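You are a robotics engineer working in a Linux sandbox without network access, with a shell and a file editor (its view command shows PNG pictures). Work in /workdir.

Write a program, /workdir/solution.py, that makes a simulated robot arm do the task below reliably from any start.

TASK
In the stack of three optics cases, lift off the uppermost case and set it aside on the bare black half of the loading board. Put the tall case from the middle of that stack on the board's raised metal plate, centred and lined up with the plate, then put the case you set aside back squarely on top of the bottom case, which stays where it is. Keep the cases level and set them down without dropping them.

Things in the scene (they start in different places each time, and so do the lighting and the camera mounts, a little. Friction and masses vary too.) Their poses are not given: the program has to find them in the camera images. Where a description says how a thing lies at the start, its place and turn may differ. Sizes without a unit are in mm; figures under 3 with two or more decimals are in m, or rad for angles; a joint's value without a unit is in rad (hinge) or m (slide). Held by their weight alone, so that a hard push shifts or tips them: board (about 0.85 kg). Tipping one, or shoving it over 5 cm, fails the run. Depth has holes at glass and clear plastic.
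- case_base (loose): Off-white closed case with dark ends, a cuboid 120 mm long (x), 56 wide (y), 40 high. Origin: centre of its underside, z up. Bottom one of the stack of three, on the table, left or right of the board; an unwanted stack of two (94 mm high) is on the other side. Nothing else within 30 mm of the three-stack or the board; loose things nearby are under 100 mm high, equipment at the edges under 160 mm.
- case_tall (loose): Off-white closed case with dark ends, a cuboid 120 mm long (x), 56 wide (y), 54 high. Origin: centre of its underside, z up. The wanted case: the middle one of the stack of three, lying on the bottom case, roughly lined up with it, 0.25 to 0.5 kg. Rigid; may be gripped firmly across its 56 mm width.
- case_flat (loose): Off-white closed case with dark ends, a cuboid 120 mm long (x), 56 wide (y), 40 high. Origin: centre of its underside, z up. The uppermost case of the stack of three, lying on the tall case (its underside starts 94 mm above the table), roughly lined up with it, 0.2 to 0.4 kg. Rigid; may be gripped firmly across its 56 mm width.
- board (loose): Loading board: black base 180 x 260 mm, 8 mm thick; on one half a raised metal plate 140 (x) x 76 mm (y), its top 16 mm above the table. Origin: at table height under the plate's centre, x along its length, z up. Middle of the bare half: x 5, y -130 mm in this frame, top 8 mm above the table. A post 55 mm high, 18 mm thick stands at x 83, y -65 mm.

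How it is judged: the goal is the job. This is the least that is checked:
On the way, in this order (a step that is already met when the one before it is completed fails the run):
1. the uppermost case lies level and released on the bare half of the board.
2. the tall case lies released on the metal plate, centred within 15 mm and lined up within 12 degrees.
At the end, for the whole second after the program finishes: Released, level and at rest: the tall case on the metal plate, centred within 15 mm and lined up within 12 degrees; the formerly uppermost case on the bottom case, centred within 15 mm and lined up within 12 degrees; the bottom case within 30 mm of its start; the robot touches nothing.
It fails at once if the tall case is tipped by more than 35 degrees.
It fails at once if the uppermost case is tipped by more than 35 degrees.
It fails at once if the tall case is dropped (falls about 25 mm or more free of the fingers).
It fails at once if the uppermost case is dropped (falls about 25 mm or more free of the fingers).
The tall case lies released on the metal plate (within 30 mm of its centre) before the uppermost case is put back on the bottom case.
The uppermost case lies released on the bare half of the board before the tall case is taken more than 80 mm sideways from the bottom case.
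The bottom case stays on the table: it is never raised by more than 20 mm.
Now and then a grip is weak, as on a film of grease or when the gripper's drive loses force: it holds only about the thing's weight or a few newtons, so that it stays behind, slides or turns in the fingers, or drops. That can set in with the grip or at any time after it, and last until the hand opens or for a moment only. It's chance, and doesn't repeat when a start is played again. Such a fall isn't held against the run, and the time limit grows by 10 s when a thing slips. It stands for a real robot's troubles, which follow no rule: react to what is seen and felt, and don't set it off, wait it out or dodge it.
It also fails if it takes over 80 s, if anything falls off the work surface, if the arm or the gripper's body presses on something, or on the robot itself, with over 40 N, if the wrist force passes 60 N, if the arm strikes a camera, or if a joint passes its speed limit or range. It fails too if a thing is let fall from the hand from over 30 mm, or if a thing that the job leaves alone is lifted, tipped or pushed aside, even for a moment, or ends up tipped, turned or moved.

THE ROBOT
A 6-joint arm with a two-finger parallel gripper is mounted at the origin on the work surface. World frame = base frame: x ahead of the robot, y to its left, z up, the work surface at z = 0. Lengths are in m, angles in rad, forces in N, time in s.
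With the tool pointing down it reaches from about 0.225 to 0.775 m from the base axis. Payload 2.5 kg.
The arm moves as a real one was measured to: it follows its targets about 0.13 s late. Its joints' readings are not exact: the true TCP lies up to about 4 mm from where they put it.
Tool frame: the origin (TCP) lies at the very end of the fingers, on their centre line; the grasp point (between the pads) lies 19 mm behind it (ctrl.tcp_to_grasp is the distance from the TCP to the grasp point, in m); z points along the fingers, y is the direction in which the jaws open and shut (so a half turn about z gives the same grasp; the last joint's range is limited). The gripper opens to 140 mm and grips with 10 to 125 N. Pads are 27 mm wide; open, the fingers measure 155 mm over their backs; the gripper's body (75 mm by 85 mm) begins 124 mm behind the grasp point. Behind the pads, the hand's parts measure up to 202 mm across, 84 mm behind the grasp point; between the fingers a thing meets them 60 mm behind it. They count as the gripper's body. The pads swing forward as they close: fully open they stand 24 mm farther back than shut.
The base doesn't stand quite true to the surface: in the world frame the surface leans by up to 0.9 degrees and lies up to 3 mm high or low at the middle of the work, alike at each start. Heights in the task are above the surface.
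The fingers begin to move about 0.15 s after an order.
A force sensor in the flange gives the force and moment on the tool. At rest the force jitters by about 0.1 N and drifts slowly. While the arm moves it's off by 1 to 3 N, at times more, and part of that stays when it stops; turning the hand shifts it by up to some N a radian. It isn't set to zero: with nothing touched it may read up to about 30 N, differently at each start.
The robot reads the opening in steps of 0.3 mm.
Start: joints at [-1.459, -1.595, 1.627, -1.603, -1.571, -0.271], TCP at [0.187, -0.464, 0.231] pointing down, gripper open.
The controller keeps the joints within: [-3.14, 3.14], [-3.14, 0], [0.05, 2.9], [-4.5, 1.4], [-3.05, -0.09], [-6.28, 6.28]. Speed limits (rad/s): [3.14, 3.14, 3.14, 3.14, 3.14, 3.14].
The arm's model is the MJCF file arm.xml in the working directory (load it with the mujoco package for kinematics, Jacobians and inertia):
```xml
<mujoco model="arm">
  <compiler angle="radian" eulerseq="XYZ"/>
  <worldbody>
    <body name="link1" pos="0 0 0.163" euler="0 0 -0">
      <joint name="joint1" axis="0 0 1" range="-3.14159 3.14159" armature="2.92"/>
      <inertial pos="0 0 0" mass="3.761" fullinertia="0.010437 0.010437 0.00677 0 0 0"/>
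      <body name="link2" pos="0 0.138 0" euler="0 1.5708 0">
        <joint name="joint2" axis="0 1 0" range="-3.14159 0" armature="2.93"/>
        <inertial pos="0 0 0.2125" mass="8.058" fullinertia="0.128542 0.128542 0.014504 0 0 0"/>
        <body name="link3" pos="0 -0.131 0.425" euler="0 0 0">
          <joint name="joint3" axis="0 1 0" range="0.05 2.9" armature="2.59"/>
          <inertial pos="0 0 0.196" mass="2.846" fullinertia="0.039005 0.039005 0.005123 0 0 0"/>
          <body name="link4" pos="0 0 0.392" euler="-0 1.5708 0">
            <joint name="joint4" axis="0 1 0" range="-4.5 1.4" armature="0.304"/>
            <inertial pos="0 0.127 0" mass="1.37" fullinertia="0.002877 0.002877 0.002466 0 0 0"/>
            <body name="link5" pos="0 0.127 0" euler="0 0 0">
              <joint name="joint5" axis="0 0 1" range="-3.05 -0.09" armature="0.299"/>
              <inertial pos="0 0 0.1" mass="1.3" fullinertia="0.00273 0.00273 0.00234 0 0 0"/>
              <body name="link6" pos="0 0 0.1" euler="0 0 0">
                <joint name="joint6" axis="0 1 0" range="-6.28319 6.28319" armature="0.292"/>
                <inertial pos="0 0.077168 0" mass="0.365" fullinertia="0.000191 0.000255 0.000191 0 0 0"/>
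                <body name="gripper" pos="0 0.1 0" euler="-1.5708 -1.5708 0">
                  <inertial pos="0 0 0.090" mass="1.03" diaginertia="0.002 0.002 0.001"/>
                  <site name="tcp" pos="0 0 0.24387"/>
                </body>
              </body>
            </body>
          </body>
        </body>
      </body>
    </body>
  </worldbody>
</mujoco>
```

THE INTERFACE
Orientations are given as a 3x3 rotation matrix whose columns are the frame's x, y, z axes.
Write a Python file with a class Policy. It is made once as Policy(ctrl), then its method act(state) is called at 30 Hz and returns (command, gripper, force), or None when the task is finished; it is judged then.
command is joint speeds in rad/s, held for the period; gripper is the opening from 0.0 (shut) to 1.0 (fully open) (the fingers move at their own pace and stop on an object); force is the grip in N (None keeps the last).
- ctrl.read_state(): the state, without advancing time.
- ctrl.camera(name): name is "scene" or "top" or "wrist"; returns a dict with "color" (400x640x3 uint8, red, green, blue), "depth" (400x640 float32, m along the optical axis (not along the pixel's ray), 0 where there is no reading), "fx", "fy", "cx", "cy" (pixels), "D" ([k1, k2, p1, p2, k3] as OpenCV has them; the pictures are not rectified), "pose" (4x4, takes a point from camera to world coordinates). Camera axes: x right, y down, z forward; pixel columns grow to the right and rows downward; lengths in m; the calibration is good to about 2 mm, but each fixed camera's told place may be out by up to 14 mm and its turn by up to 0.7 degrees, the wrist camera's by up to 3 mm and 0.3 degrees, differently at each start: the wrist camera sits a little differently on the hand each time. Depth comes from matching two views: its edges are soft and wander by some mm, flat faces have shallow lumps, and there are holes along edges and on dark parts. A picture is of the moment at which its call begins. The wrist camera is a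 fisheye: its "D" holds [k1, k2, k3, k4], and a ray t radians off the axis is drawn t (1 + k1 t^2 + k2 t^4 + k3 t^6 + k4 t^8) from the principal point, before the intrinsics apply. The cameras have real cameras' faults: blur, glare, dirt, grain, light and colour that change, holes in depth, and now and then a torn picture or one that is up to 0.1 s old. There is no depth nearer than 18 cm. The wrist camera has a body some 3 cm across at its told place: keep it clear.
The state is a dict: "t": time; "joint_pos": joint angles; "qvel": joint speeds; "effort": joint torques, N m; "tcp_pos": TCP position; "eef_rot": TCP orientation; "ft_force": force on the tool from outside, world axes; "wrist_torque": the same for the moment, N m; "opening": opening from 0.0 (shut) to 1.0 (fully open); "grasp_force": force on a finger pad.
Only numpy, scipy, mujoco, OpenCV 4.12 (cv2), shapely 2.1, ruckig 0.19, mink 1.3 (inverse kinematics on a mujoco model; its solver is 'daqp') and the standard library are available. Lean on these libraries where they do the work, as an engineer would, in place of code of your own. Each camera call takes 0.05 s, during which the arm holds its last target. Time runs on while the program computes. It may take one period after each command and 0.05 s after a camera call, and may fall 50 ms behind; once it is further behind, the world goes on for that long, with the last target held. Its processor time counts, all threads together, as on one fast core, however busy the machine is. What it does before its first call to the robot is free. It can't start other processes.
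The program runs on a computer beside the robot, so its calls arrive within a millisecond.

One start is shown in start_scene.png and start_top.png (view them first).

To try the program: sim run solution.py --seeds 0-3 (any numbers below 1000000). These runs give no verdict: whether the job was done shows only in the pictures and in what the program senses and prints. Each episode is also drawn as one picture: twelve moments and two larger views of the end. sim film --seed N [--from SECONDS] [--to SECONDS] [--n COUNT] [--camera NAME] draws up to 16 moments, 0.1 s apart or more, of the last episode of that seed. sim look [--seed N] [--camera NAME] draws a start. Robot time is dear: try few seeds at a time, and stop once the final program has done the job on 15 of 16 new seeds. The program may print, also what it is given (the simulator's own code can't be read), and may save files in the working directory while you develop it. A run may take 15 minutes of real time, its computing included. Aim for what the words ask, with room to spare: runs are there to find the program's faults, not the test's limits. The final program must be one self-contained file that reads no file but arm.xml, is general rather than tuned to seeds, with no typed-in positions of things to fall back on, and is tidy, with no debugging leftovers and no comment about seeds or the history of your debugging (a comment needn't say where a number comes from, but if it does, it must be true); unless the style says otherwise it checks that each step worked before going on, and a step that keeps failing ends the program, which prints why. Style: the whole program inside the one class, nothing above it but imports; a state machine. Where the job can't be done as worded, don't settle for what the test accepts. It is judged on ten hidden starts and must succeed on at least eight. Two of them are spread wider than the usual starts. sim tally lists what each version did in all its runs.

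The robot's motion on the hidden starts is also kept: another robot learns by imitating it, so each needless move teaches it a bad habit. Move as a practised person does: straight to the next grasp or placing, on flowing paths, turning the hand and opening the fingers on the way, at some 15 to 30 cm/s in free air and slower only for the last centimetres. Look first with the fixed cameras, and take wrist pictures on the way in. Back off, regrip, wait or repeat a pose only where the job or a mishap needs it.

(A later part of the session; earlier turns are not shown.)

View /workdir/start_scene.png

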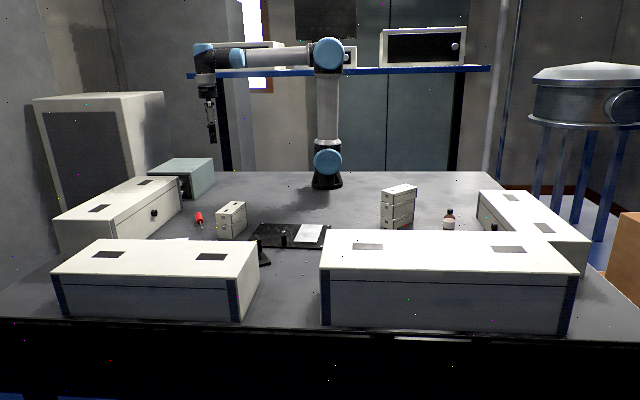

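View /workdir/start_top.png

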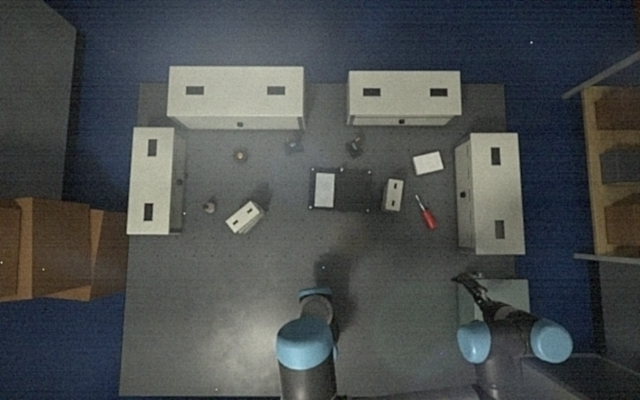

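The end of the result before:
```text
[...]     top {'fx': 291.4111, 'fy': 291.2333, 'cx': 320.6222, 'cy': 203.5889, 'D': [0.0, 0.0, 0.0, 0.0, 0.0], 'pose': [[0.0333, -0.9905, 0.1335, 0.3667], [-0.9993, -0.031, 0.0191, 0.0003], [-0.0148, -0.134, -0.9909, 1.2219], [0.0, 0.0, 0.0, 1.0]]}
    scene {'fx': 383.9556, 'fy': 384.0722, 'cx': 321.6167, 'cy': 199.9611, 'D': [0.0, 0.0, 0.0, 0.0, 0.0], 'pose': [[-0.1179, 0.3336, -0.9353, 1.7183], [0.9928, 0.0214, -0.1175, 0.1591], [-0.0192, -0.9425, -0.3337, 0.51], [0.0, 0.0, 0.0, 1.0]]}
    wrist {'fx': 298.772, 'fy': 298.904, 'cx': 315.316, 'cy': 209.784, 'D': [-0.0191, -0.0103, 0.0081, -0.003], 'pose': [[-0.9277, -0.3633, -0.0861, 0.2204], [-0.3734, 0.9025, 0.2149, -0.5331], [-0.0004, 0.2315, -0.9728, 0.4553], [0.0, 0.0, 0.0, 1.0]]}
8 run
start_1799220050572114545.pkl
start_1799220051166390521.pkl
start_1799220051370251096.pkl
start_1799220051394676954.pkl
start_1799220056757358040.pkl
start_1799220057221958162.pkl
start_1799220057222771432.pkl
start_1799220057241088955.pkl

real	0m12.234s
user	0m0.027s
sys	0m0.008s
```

```bash
cd /workdir; cat > dev/vis.py <<'E'
import numpy as np, pickle, glob, cv2
def cloud(c):
    v,u=np.mgrid[:400,:640]
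    d=c['depth']
    P=np.stack([(u-c['cx'])/c['fx']*d,(v-c['cy'])/c['fy']*d,d],-1)
    return P@c['pose'][:3,:3].T+c['pose'][:3,3]
rows=[]
for f in sorted(glob.glob('data/start*'))[:8]:
    d=pickle.load(open(f,'rb')); c=d['top'][0]
    P=cloud(c)
    h=cv2.applyColorMap(np.clip((P[...,2]+.02)/.18*255,0,255).astype('u1'),cv2.COLORMAP_TURBO); h[c['depth']==0]=0
    s=np.s_[115:255,180:480]
    rows.append(cv2.resize(np.hstack([c['color'][s][...,::-1],h[s]]),None,fx=2.5,fy=2.5,interpolation=cv2.INTER_NEAREST))
cv2.imwrite('pics/a.png',np.vstack(rows[:4]));cv2.imwrite('pics/b.png',np.vstack(rows[4:]))
E
python dev/vis.py
```

View /workdir/pics/a.png

View /workdir/pics/b.png

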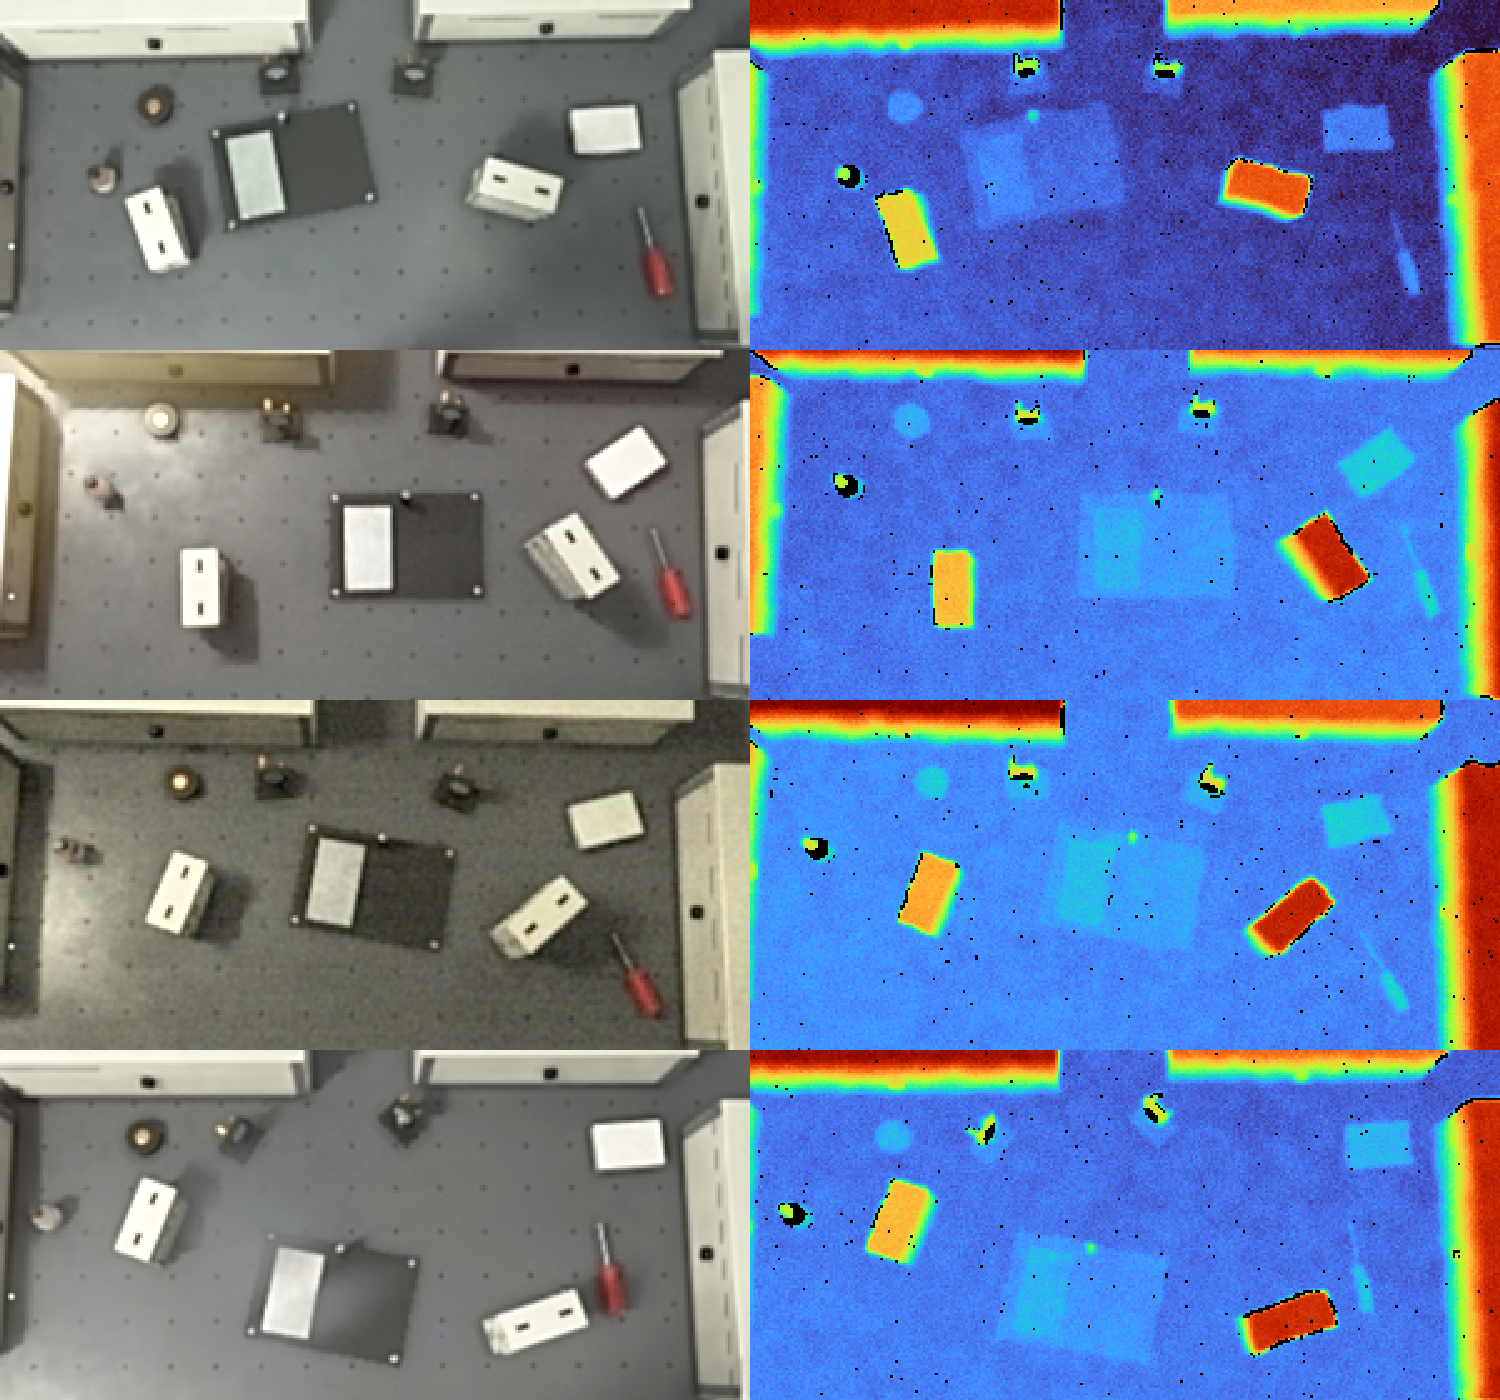

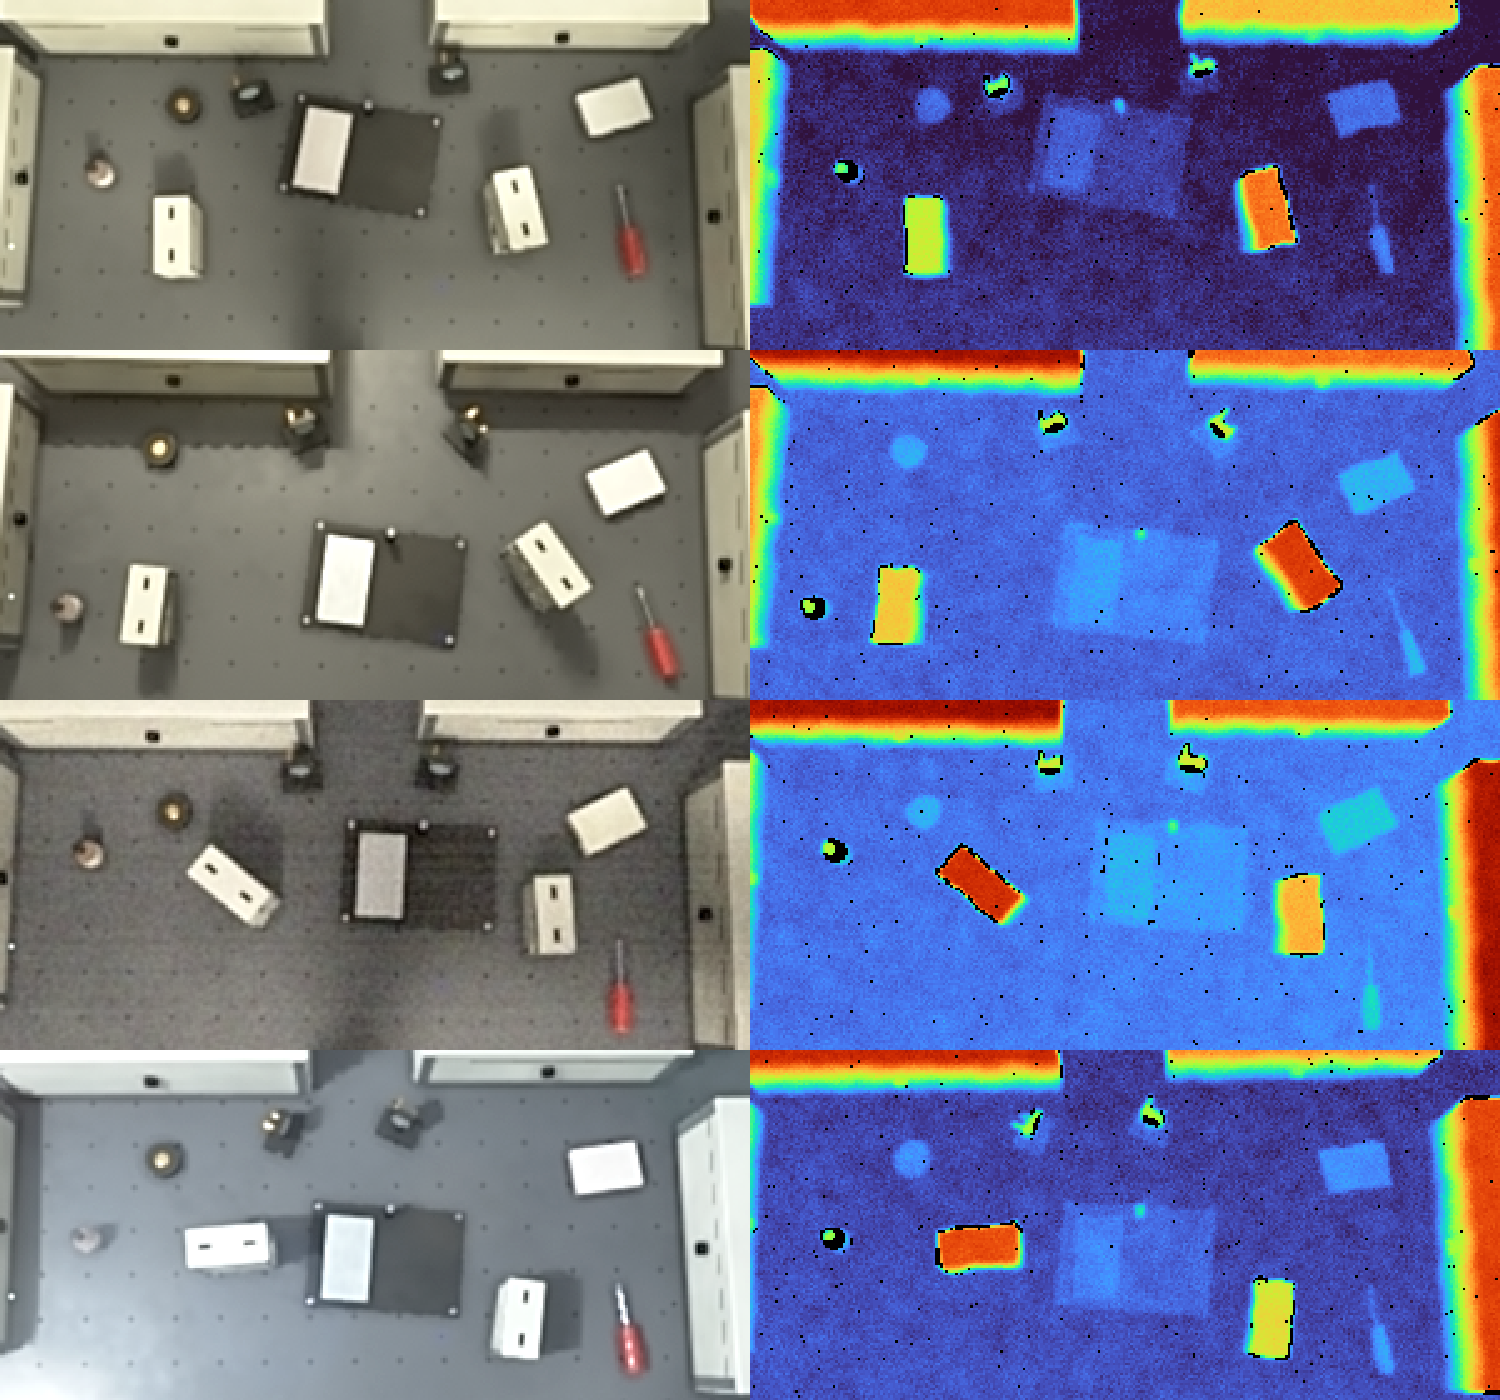

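```bash
cd /workdir; cat > dev/coarse.py <<'E'
import numpy as np, cv2
def cloud(c):
    v,u=np.mgrid[:400,:640]; d=c['depth']
    P=np.stack([(u-c['cx'])/c['fx']*d,(v-c['cy'])/c['fy']*d,d],-1)
    return P@c['pose'][:3,:3].T+c['pose'][:3,3]
def coarse(c):
    P=cloud(c); ok=(c['depth']>0)&(P[...,0]>.15)&(np.hypot(P[...,0],P[...,1])<.8)
    Q=P[ok]; Q=Q[abs(Q[:,2])<.045][::5]; A=np.c_[Q[:,:2],np.ones(len(Q))]; k=np.array([0,0,np.median(Q[:,2])])
    for tol in(.02,.01,.006,.004,.004):
        m=abs(A@k-Q[:,2])<tol; k=np.linalg.lstsq(A[m],Q[m,2],rcond=None)[0]
    h=P[...,2]-(P[...,:2]@k[:2]+k[2])
    n,lab=cv2.connectedComponents((ok&(abs(h-.134)<.012)).astype('u1'))
    best=(9,)
    for i in range(1,n):
        p=P[lab==i][:,:2]
        if len(p)<150: continue
        (x,y),(a,b),an=cv2.minAreaRect(p.astype('f4'))
        if a<b:a,b,an=b,a,an+90
        e=abs(a-.12)+abs(b-.056)
        if e<best[0]:best=(e,x,y,np.radians(an),a,b,np.median(h[lab==i]))
    cell=.005; ij=np.round((P[ok][:,:2]-[0,-.8])/cell).astype(int); idx=ij[:,0]*321+ij[:,1]
    cnt=np.bincount(idx,minlength=161*321); H=(np.bincount(idx,np.clip(h[ok],-.004,.024),161*321)/np.maximum(cnt,1)).reshape(161,321).astype('f4')
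    g=np.mgrid[-48:49,-48:49]*cell; bb=(9,)
    for yaw in np.radians(np.arange(-180,180,4)):
        x=g[0]*np.cos(yaw)+g[1]*np.sin(yaw); y=-g[0]*np.sin(yaw)+g[1]*np.cos(yaw)
        T=(.008*((abs(x-.005)<.09)&(abs(y+.065)<.13))+.008*((abs(x)<.07)&(abs(y)<.038))).astype('f4')
        M=((abs(x-.005)<.11)&(abs(y+.065)<.15)).astype('f4')
        S=(cv2.filter2D(H*H,-1,M)-2*cv2.filter2D(H,-1,T)+(T*T).sum())/M.sum()
        i=np.unravel_index(S.argmin(),S.shape)
        if S[i]<bb[0]: bb=(S[i],i[0]*cell,i[1]*cell-.8,yaw)
    return k,best,(bb[0]**.5,)+bb[1:]
if __name__=='__main__':
    import pickle,glob,time
    np.set_printoptions(precision=4,suppress=True,linewidth=200)
    for f in sorted(glob.glob('data/start*')):
        t=time.time();r=coarse(pickle.load(open(f,'rb'))['top'][0]);print(*[np.array(a) for a in r],time.time()-t)
E
python dev/coarse.py
(cat dev/coarse.py | sed '/^if __name__/,$d'; cat <<'E'
import mujoco, mink, pickle, ruckig, time
class Policy:
    def __init__(s,c):
        s.c=c; s.m=mujoco.MjModel.from_xml_path('arm.xml'); s.cfg=mink.Configuration(s.m)
        s.task=mink.FrameTask('tcp','site',1,1); s.g=None; s.log=[]; s.pics=[]
    def act(s,st):
        s.st=st
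        if s.g is None: s.g=s.run()
        r=next(s.g,None)
        if r is None: pickle.dump((s.log,s.pics,s.co),open('/workdir/data/survey_%d.pkl'%time.time_ns(),'wb'))
        return r
    def move(s,goal,T,op,every=0):
        a=s.p.copy(); n=int(T*30)
        for i in range(1,n+1):
            u=i/n; s.p=a+(goal-a)*(10*u**3-15*u**4+6*u**5)
            c,sn=np.cos(s.p[3]),np.sin(s.p[3])
            s.task.set_target(mink.SE3.from_rotation_and_translation(mink.SO3.from_matrix(np.array([[c,sn,0],[sn,-c,0],[0,0,-1.]])),s.p[:3]))
            q=s.cfg.q.copy()
            for _ in range(2): s.cfg.integrate_inplace(mink.solve_ik(s.cfg,[s.task],1/30,'daqp',1e-8),1/30)
            s.log.append((s.st,s.p.copy(),s.cfg.q.copy()))
            if every and i%every==0: s.pics.append((s.st,s.c.camera('wrist')))
            yield (s.cfg.q-q)*30,op,40
    def run(s):
        s.co=k,b,bd=coarse(s.c.camera('top'))
        s.cfg.update(s.st['joint_pos']); R=s.st['eef_rot']; s.p=np.r_[s.st['tcp_pos'],np.arctan2(R[1,0],R[0,0])]
        near=lambda y:s.p[3]+(y-s.p[3]+np.pi/2)%np.pi-np.pi/2
        yield from s.move(np.r_[b[1:3],.19,near(b[3])],3,.6,15)
        yield from s.move(s.p-[0,0,.035,0],.8,.6,12)
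        yield from s.move(s.p,.6,.6,9)
        yield from s.move(np.r_[bd[1:3],.155,near(bd[3])],2,.6,15)
        yield from s.move(s.p-[0,0,.09,0],1,.6,15)
        yield from s.move(s.p,.6,.6,9)
E
) > dev/survey.py; sim run dev/survey.py --seeds 0-2
```

```text
[-0.0096  0.0128 -0.0002] [ 0.0066  0.5627 -0.2353  1.2978  0.1163  0.0589  0.1338] [0.0033 0.61   0.19   0.2094] 0.6120822429656982
[-0.0111 -0.0059  0.0129] [ 0.0049  0.5355 -0.3319  0.5794  0.117   0.0541  0.1337] [ 0.0033  0.555  -0.005   0.0698] 0.5968246459960938
[-0.0023  0.0044  0.0123] [ 0.0049  0.547  -0.2934  2.3219  0.1193  0.0518  0.1329] [ 0.0034  0.61    0.03   -0.1396] 0.5636594295501709
[-0.0101  0.0038  0.0117] [ 0.0088  0.4495 -0.2813  1.8993  0.1237  0.0509  0.133 ] [ 0.0032  0.505   0.1    -0.2094] 0.6203889846801758
[-0.0113  0.0025 -0.0086] [ 0.0061  0.541  -0.236   0.2193  0.1144  0.0555  0.1333] [ 0.0035  0.66    0.075  -0.1396] 0.5922756195068359
[0.0003 0.0007 0.0009] [ 0.0021  0.5351 -0.279   0.606   0.118   0.0559  0.1326] [ 0.0032  0.515   0.035  -0.0698] 0.5764744281768799
[-0.0058 -0.0067  0.0103] [0.0097 0.5784 0.1844 0.8878 0.1162 0.0501 0.1329] [ 0.0032  0.615  -0.05   -0.0698] 0.5886902809143066
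[-0.0084  0.0026 -0.0014] [0.0056 0.5536 0.1918 1.6327 0.1163 0.0542 0.1334] [ 0.0032  0.545   0.01   -0.0698] 0.557619571685791
seed 0: ran (10.67 s, 0.42 s of it while the program computed)
  peaks (forces smoothed over 0.04 s; joint_speed as a share of its limit): {'wrist_N': 2.57, 'joint_speed': 0.23}
seed 1: ran (10.63 s, 0.38 s of it while the program computed)
  peaks (forces smoothed over 0.04 s; joint_speed as a share of its limit): {'wrist_N': 2.9, 'joint_speed': 0.51}
seed 2: ran (10.66 s, 0.41 s of it while the program computed)
  peaks (forces smoothed over 0.04 s; joint_speed as a share of its limit): {'wrist_N': 2.24, 'joint_speed': 0.16}
seed 0 drawn, picture: /workdir/pics/film_11_0.png
seed 1 drawn, picture: /workdir/pics/film_11_1.png
seed 2 drawn, picture: /workdir/pics/film_11_2.png
3 run
```

```bash
cd /workdir; cat > dev/v2.py <<'E'
import numpy as np, pickle, glob, cv2
v,u=np.mgrid[:400,:640]
def cloud(c):
    K=np.array([[c['fx'],0,c['cx']],[0,c['fy'],c['cy']],[0,0,1]])
    r=cv2.fisheye.undistortPoints(np.stack([u,v],-1).reshape(-1,1,2).astype('f8'),K,np.array(c['D'])).reshape(400,640,2)
    P=np.dstack([r,np.ones((400,640))])*c['depth'][...,None]
    return P@c['pose'][:3,:3].T+c['pose'][:3,3]
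for n,f in enumerate(sorted(glob.glob('data/survey*'))):
    log,pics,co=pickle.load(open(f,'rb')); print(len(pics),co)
    rows=[]
    for i in (3,5,8,12,15):
        c=pics[i][1];P=cloud(c)
        h=cv2.applyColorMap(np.clip((P[...,2]+.02)/.18*255,0,255).astype('u1'),cv2.COLORMAP_TURBO); h[c['depth']==0]=0
        rows.append(np.hstack([c['color'][...,::-1],h]))
    cv2.imwrite('pics/s%d.png'%n,np.vstack(rows))
    t=np.array([l[0]['t'] for l in log]);p=np.array([l[0]['tcp_pos'] for l in log]);pt=np.array([l[1] for l in log])
    if n==0:
      for i in list(range(0,8))+list(range(40,64))+list(range(120,132)): print(round(t[i],3),np.round(p[i]*1e3,1),np.round(pt[i,:3]*1e3,1),np.round(log[i][0]['qvel'][0],3),np.round(log[i][0]['ft_force'],1),log[i][0]['opening'])
E
python dev/v2.py
```

View /workdir/pics/s0.png

View /workdir/pics/s1.png

```text
18 (array([-0.00234631,  0.00444922,  0.01231663]), (0.004865393996238705, 0.5470246076583862, -0.29341551661491394, np.float64(2.3218522955664733), 0.11934501677751541, 0.05178958922624588, np.float64(0.13286756819192133)), (np.float32(0.0034156463), np.float64(0.61), np.float64(0.030000000000000027), np.float64(-0.13962634015954636)))
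0.0 [ 186.8 -463.8  231.2] [ 186.8 -463.8  231.2] -0.0 [ -0.7  -6.4 -25. ] 0.9994285714285712
0.492 [ 186.8 -463.8  231.2] [ 186.8 -463.8  231.2] -0.001 [ -0.7  -6.5 -24.9] 0.9994285714285712
0.525 [ 186.8 -463.8  231.2] [ 186.9 -463.8  231.2] -0.0 [ -0.9  -6.6 -24.9] 0.9994285714285712
0.558 [ 186.8 -463.8  231.2] [ 187.1 -463.7  231.2] 0.0 [ -0.5  -6.6 -25. ] 0.9994285714285712
0.592 [ 186.8 -463.8  231.2] [ 187.3 -463.5  231.1] 0.001 [ -0.6  -6.5 -25. ] 0.9994285714285712
0.625 [ 186.9 -463.8  231.2] [ 187.7 -463.4  231.1] 0.005 [ -0.7  -6.3 -25.2] 0.9829285714285714
0.658 [ 187.  -463.7  231.2] [ 188.3 -463.1  231. ] 0.009 [ -0.5  -6.2 -25.3] 0.9287142857142856
0.692 [ 187.1 -463.7  231.2] [ 189.  -462.8  230.9] 0.014 [ -0.5  -6.1 -25.5] 0.8697857142857143
1.892 [ 305.2 -408.1  217.7] [ 337.  -392.7  214. ] 0.466 [ -1.2  -6.6 -23.5] 0.6010714285714285
1.925 [ 312.2 -404.8  216.9] [ 344.4 -389.2  213.2] 0.475 [ -2.7  -6.8 -24.6] 0.6010714285714285
1.958 [ 319.3 -401.4  216.1] [ 351.9 -385.7  212.3] 0.481 [ -1.9  -6.4 -24.6] 0.6010714285714285
1.992 [ 326.5 -398.   215.3] [ 359.4 -382.2  211.5] 0.484 [ -2.4  -5.6 -25.9] 0.6010714285714285
2.025 [ 333.8 -394.6  214.4] [ 366.9 -378.6  210.6] 0.487 [ -1.6  -5.1 -25.3] 0.6010714285714285
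2.108 [ 350.2 -386.7  212.5] [ 374.4 -375.1  209.7] 0.316 [  1.3  -6.2 -26.6] 0.6010714285714285
2.142 [ 354.8 -384.5  212. ] [ 381.9 -371.5  208.9] 0.314 [ -1.6  -6.8 -24.7] 0.6010714285714285
2.175 [ 360.  -382.1  211.4] [ 389.3 -368.   208. ] 0.361 [ -1.5  -5.6 -25. ] 0.6010714285714285
2.208 [ 365.8 -379.3  210.8] [ 396.8 -364.5  207.2] 0.403 [ -1.7  -5.1 -25.3] 0.6010714285714285
2.242 [ 372.3 -376.3  210. ] [ 404.1 -361.   206.3] 0.433 [ -2.2  -6.  -24.7] 0.6010714285714285
2.275 [ 379.2 -373.1  209.3] [ 411.4 -357.6  205.5] 0.45 [ -0.1  -6.8 -24.9] 0.6010714285714285
2.308 [ 386.3 -369.8  208.5] [ 418.6 -354.2  204.7] 0.456 [  0.1  -6.  -24.9] 0.6010714285714285
2.342 [ 393.5 -366.4  207.6] [ 425.7 -350.8  203.9] 0.458 [ -0.7  -6.1 -24.9] 0.6010714285714285
2.375 [ 400.7 -362.9  206.8] [ 432.7 -347.5  203.1] 0.455 [ -1.7  -6.  -25.1] 0.6010714285714285
2.408 [ 408.  -359.5  206. ] [ 439.5 -344.3  202.3] 0.448 [ -1.7  -4.8 -24.8] 0.6010714285714285
2.442 [ 415.1 -356.1  205.2] [ 446.2 -341.1  201.5] 0.441 [ -2.   -6.5 -25.1] 0.6010714285714285
2.475 [ 422.2 -352.8  204.4] [ 452.8 -338.   200.8] 0.431 [ -1.6  -6.6 -25.3] 0.6010714285714285
2.508 [ 429.2 -349.4  203.6] [ 459.2 -335.   200. ] 0.42 [ -0.1  -6.2 -24.5] 0.6010714285714285
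2.542 [ 436.1 -346.2  202.8] [ 465.4 -332.   199.3] 0.409 [ -0.5  -6.1 -24.4] 0.6010714285714285
2.575 [ 442.8 -343.   202. ] [ 471.4 -329.2  198.6] 0.396 [ -0.6  -5.8 -23.4] 0.6010714285714285
2.658 [ 457.4 -335.9  200.3] [ 477.2 -326.4  198. ] 0.245 [ -0.3  -4.9 -26.2] 0.6010714285714285
2.692 [ 461.4 -334.   199.8] [ 482.9 -323.8  197.3] 0.235 [ -1.6  -6.5 -25.3] 0.6010714285714285
2.725 [ 465.6 -332.   199.3] [ 488.3 -321.2  196.7] 0.258 [ -0.3  -5.4 -25.8] 0.6010714285714285
2.758 [ 470.3 -329.8  198.8] [ 493.5 -318.8  196.1] 0.279 [ -0.8  -4.7 -26.5] 0.6010714285714285
4.858 [ 547.  -293.4  155. ] [ 547.  -293.4  155. ] 0.001 [  0.2  -5.8 -24.7] 0.6010714285714285
4.892 [ 547.  -293.4  155. ] [ 547.  -293.4  155. ] -0.0 [ -0.2  -6.1 -24.7] 0.6010714285714285
4.925 [ 547.  -293.4  155. ] [ 547.  -293.4  155. ] -0.001 [ -0.3  -6.  -24.5] 0.6010714285714285
5.008 [ 547.  -293.4  155. ] [ 547.  -293.4  155. ] -0.001 [ -0.1  -6.  -24.6] 0.6010714285714285
5.042 [ 547.  -293.4  155. ] [ 547.  -293.4  155. ] -0.0 [ -0.3  -5.8 -24.8] 0.6010714285714285
5.075 [ 547.  -293.4  155. ] [ 547.  -293.4  155. ] 0.0 [ -0.3  -5.7 -24.5] 0.6010714285714285
5.108 [ 547.  -293.4  155. ] [ 547.  -293.4  155. ] 0.0 [ -0.1  -6.  -24.7] 0.6010714285714285
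5.142 [ 547.  -293.4  155. ] [ 547.  -293.4  155. ] -0.001 [ -0.1  -5.8 -24.2] 0.6010714285714285
5.175 [ 547.  -293.4  155. ] [ 547.  -293.4  155. ] 0.002 [ -0.3  -5.5 -24.6] 0.6010714285714285
5.208 [ 547.  -293.4  155. ] [ 547.  -293.4  155. ] 0.001 [ -0.3  -6.  -24.3] 0.6010714285714285
5.242 [ 547.  -293.4  155. ] [ 547.  -293.4  155. ] -0.0 [ -0.2  -5.8 -24.9] 0.6010714285714285
5.275 [ 547.  -293.4  155. ] [ 547.  -293.4  155. ] 0.0 [ -0.3  -6.  -24.5] 0.6010714285714285
18 (array([-0.01008469,  0.00380403,  0.01168634]), (0.008757154703140264, 0.44952812790870667, -0.28125715255737305, np.float64(1.8993092980601032), 0.12368560582399368, 0.050928451120853424, np.float64(0.13299634479593458)), (np.float32(0.0031672597), np.float64(0.505), np.float64(0.09999999999999998), np.float64(-0.20943951023931956)))
18 (array([-0.00956262,  0.01280082, -0.00022418]), (0.006574519664049143, 0.562657356262207, -0.2352932244539261, np.float64(1.2977970150314189), 0.11634262651205063, 0.05891714617609978, np.float64(0.13375864670875676)), (np.float32(0.0033178497), np.float64(0.61), np.float64(0.18999999999999995), np.float64(0.20943951023931956)))
```

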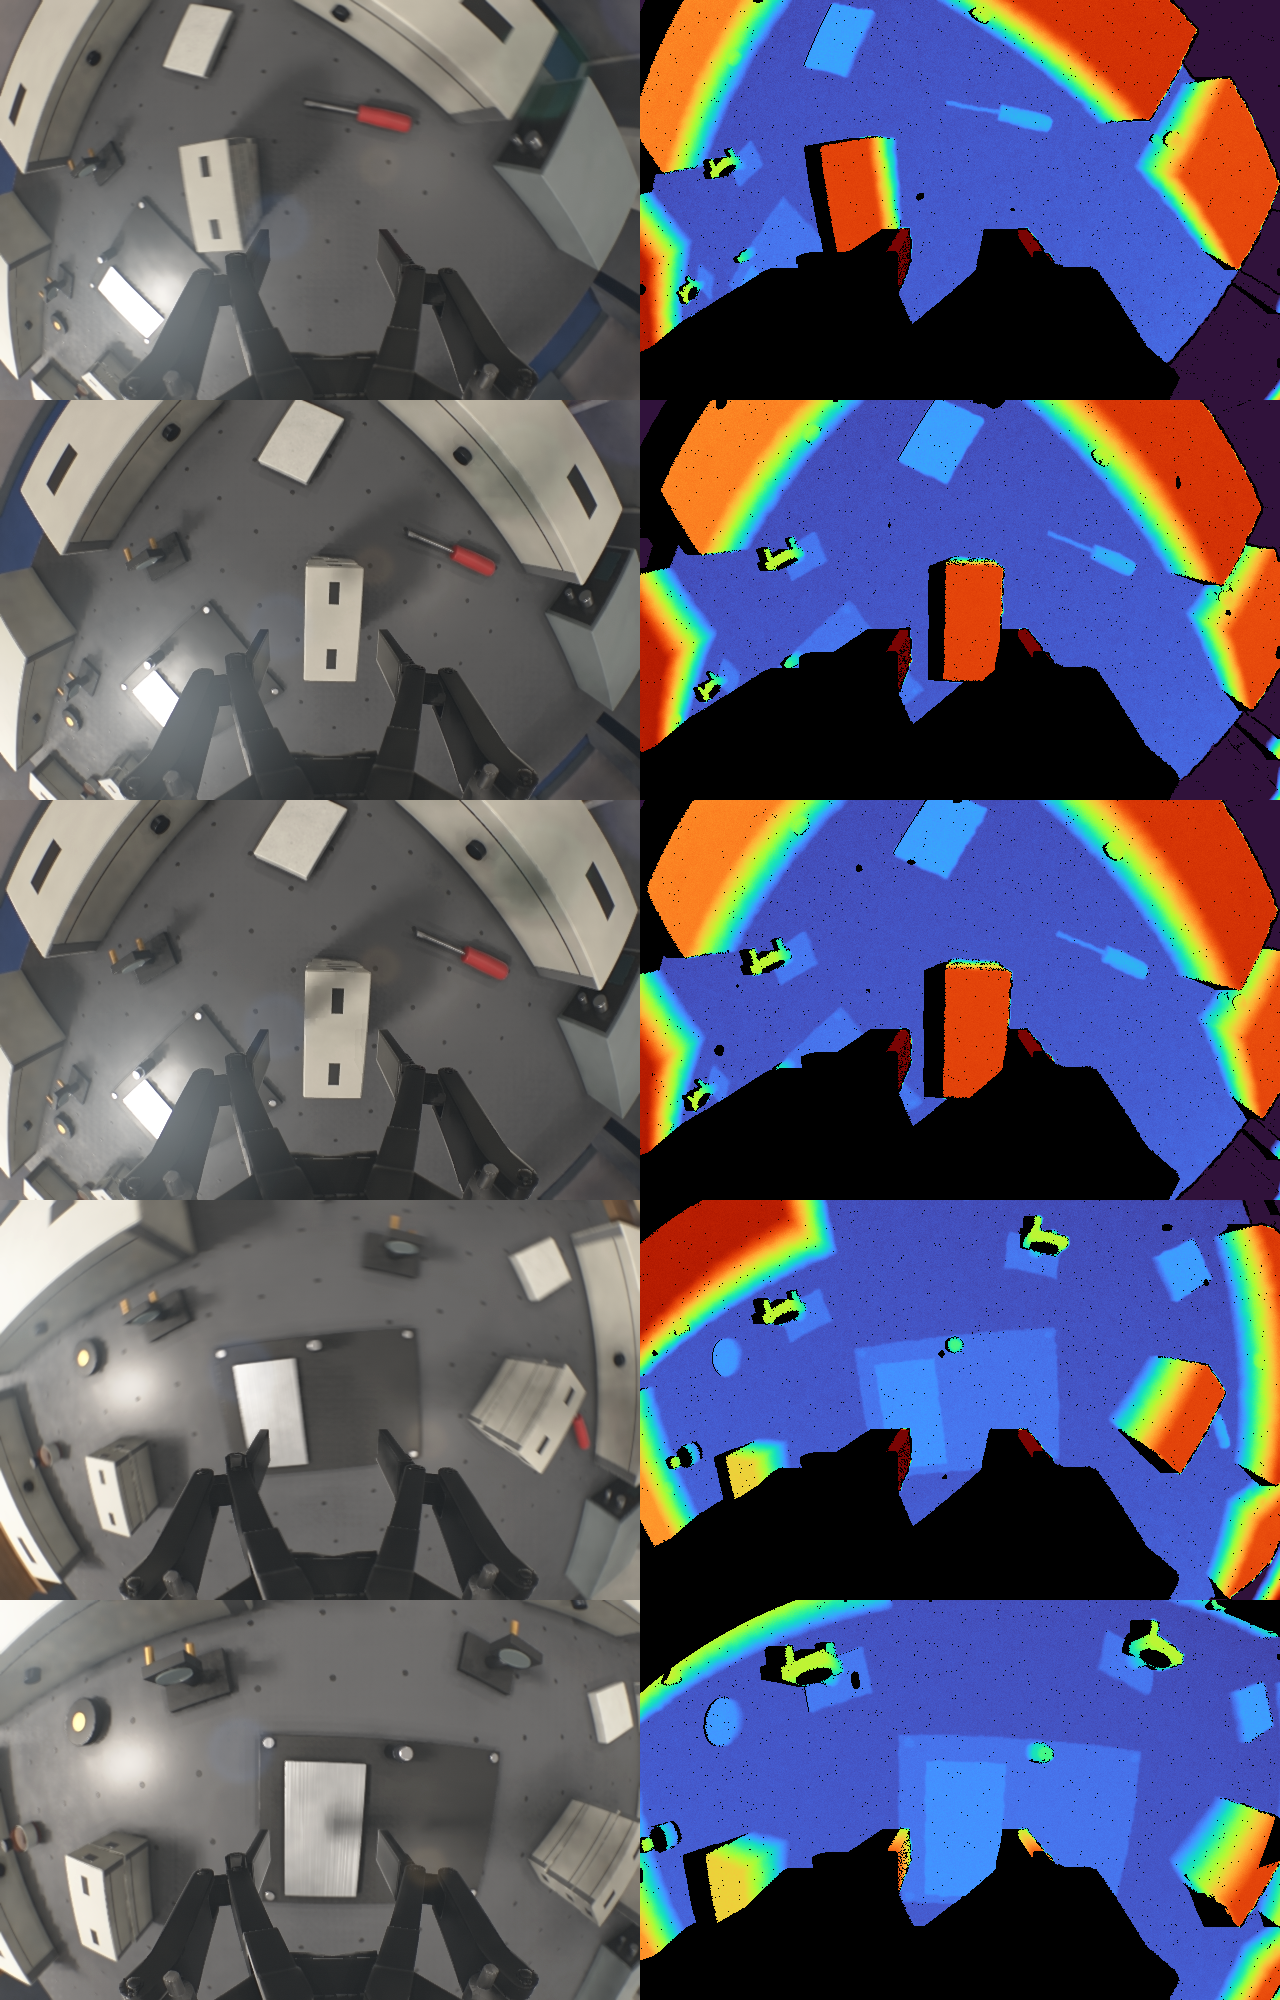

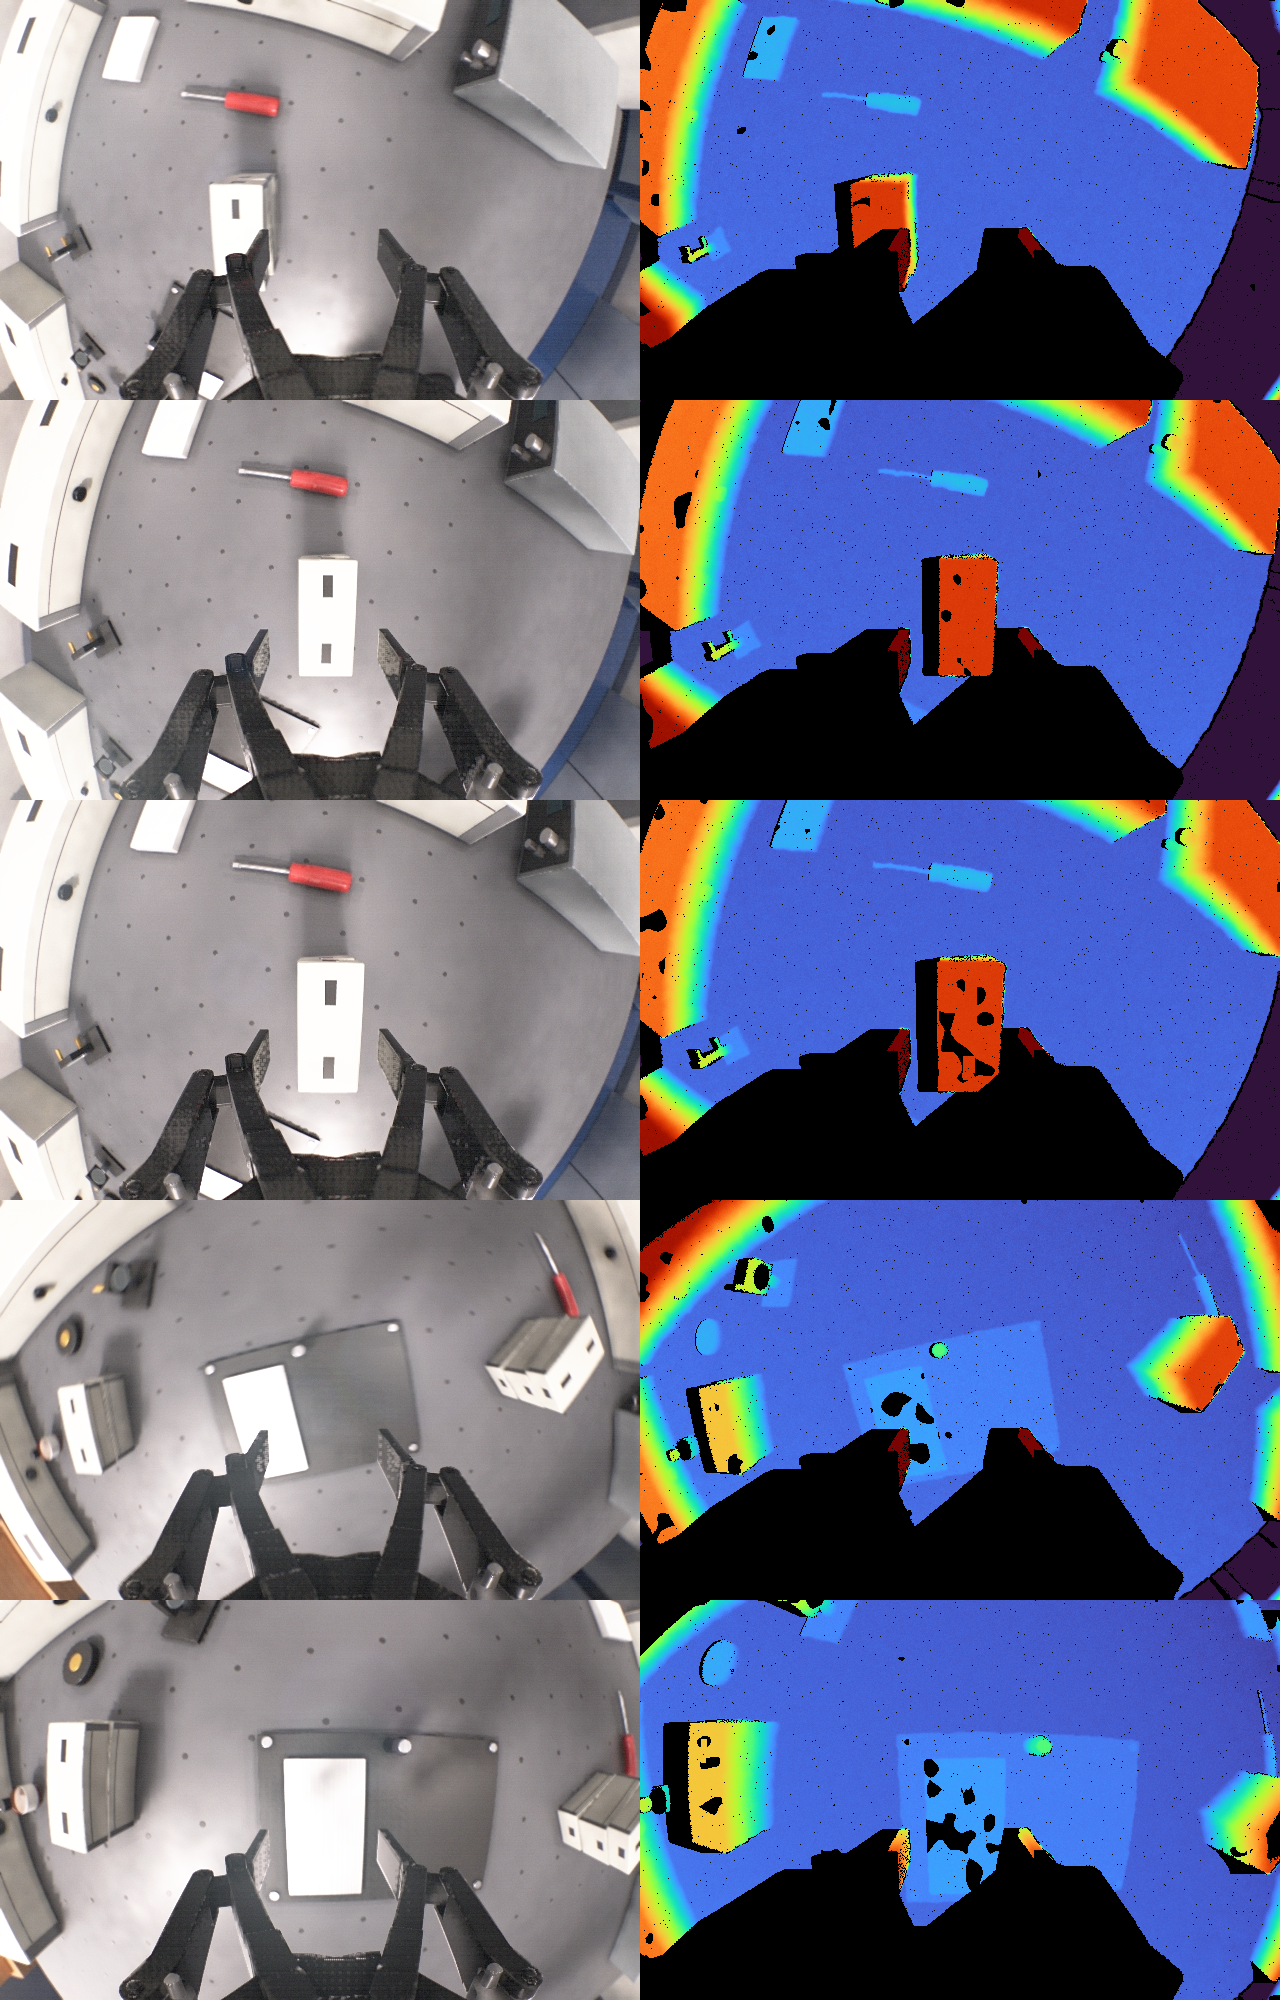

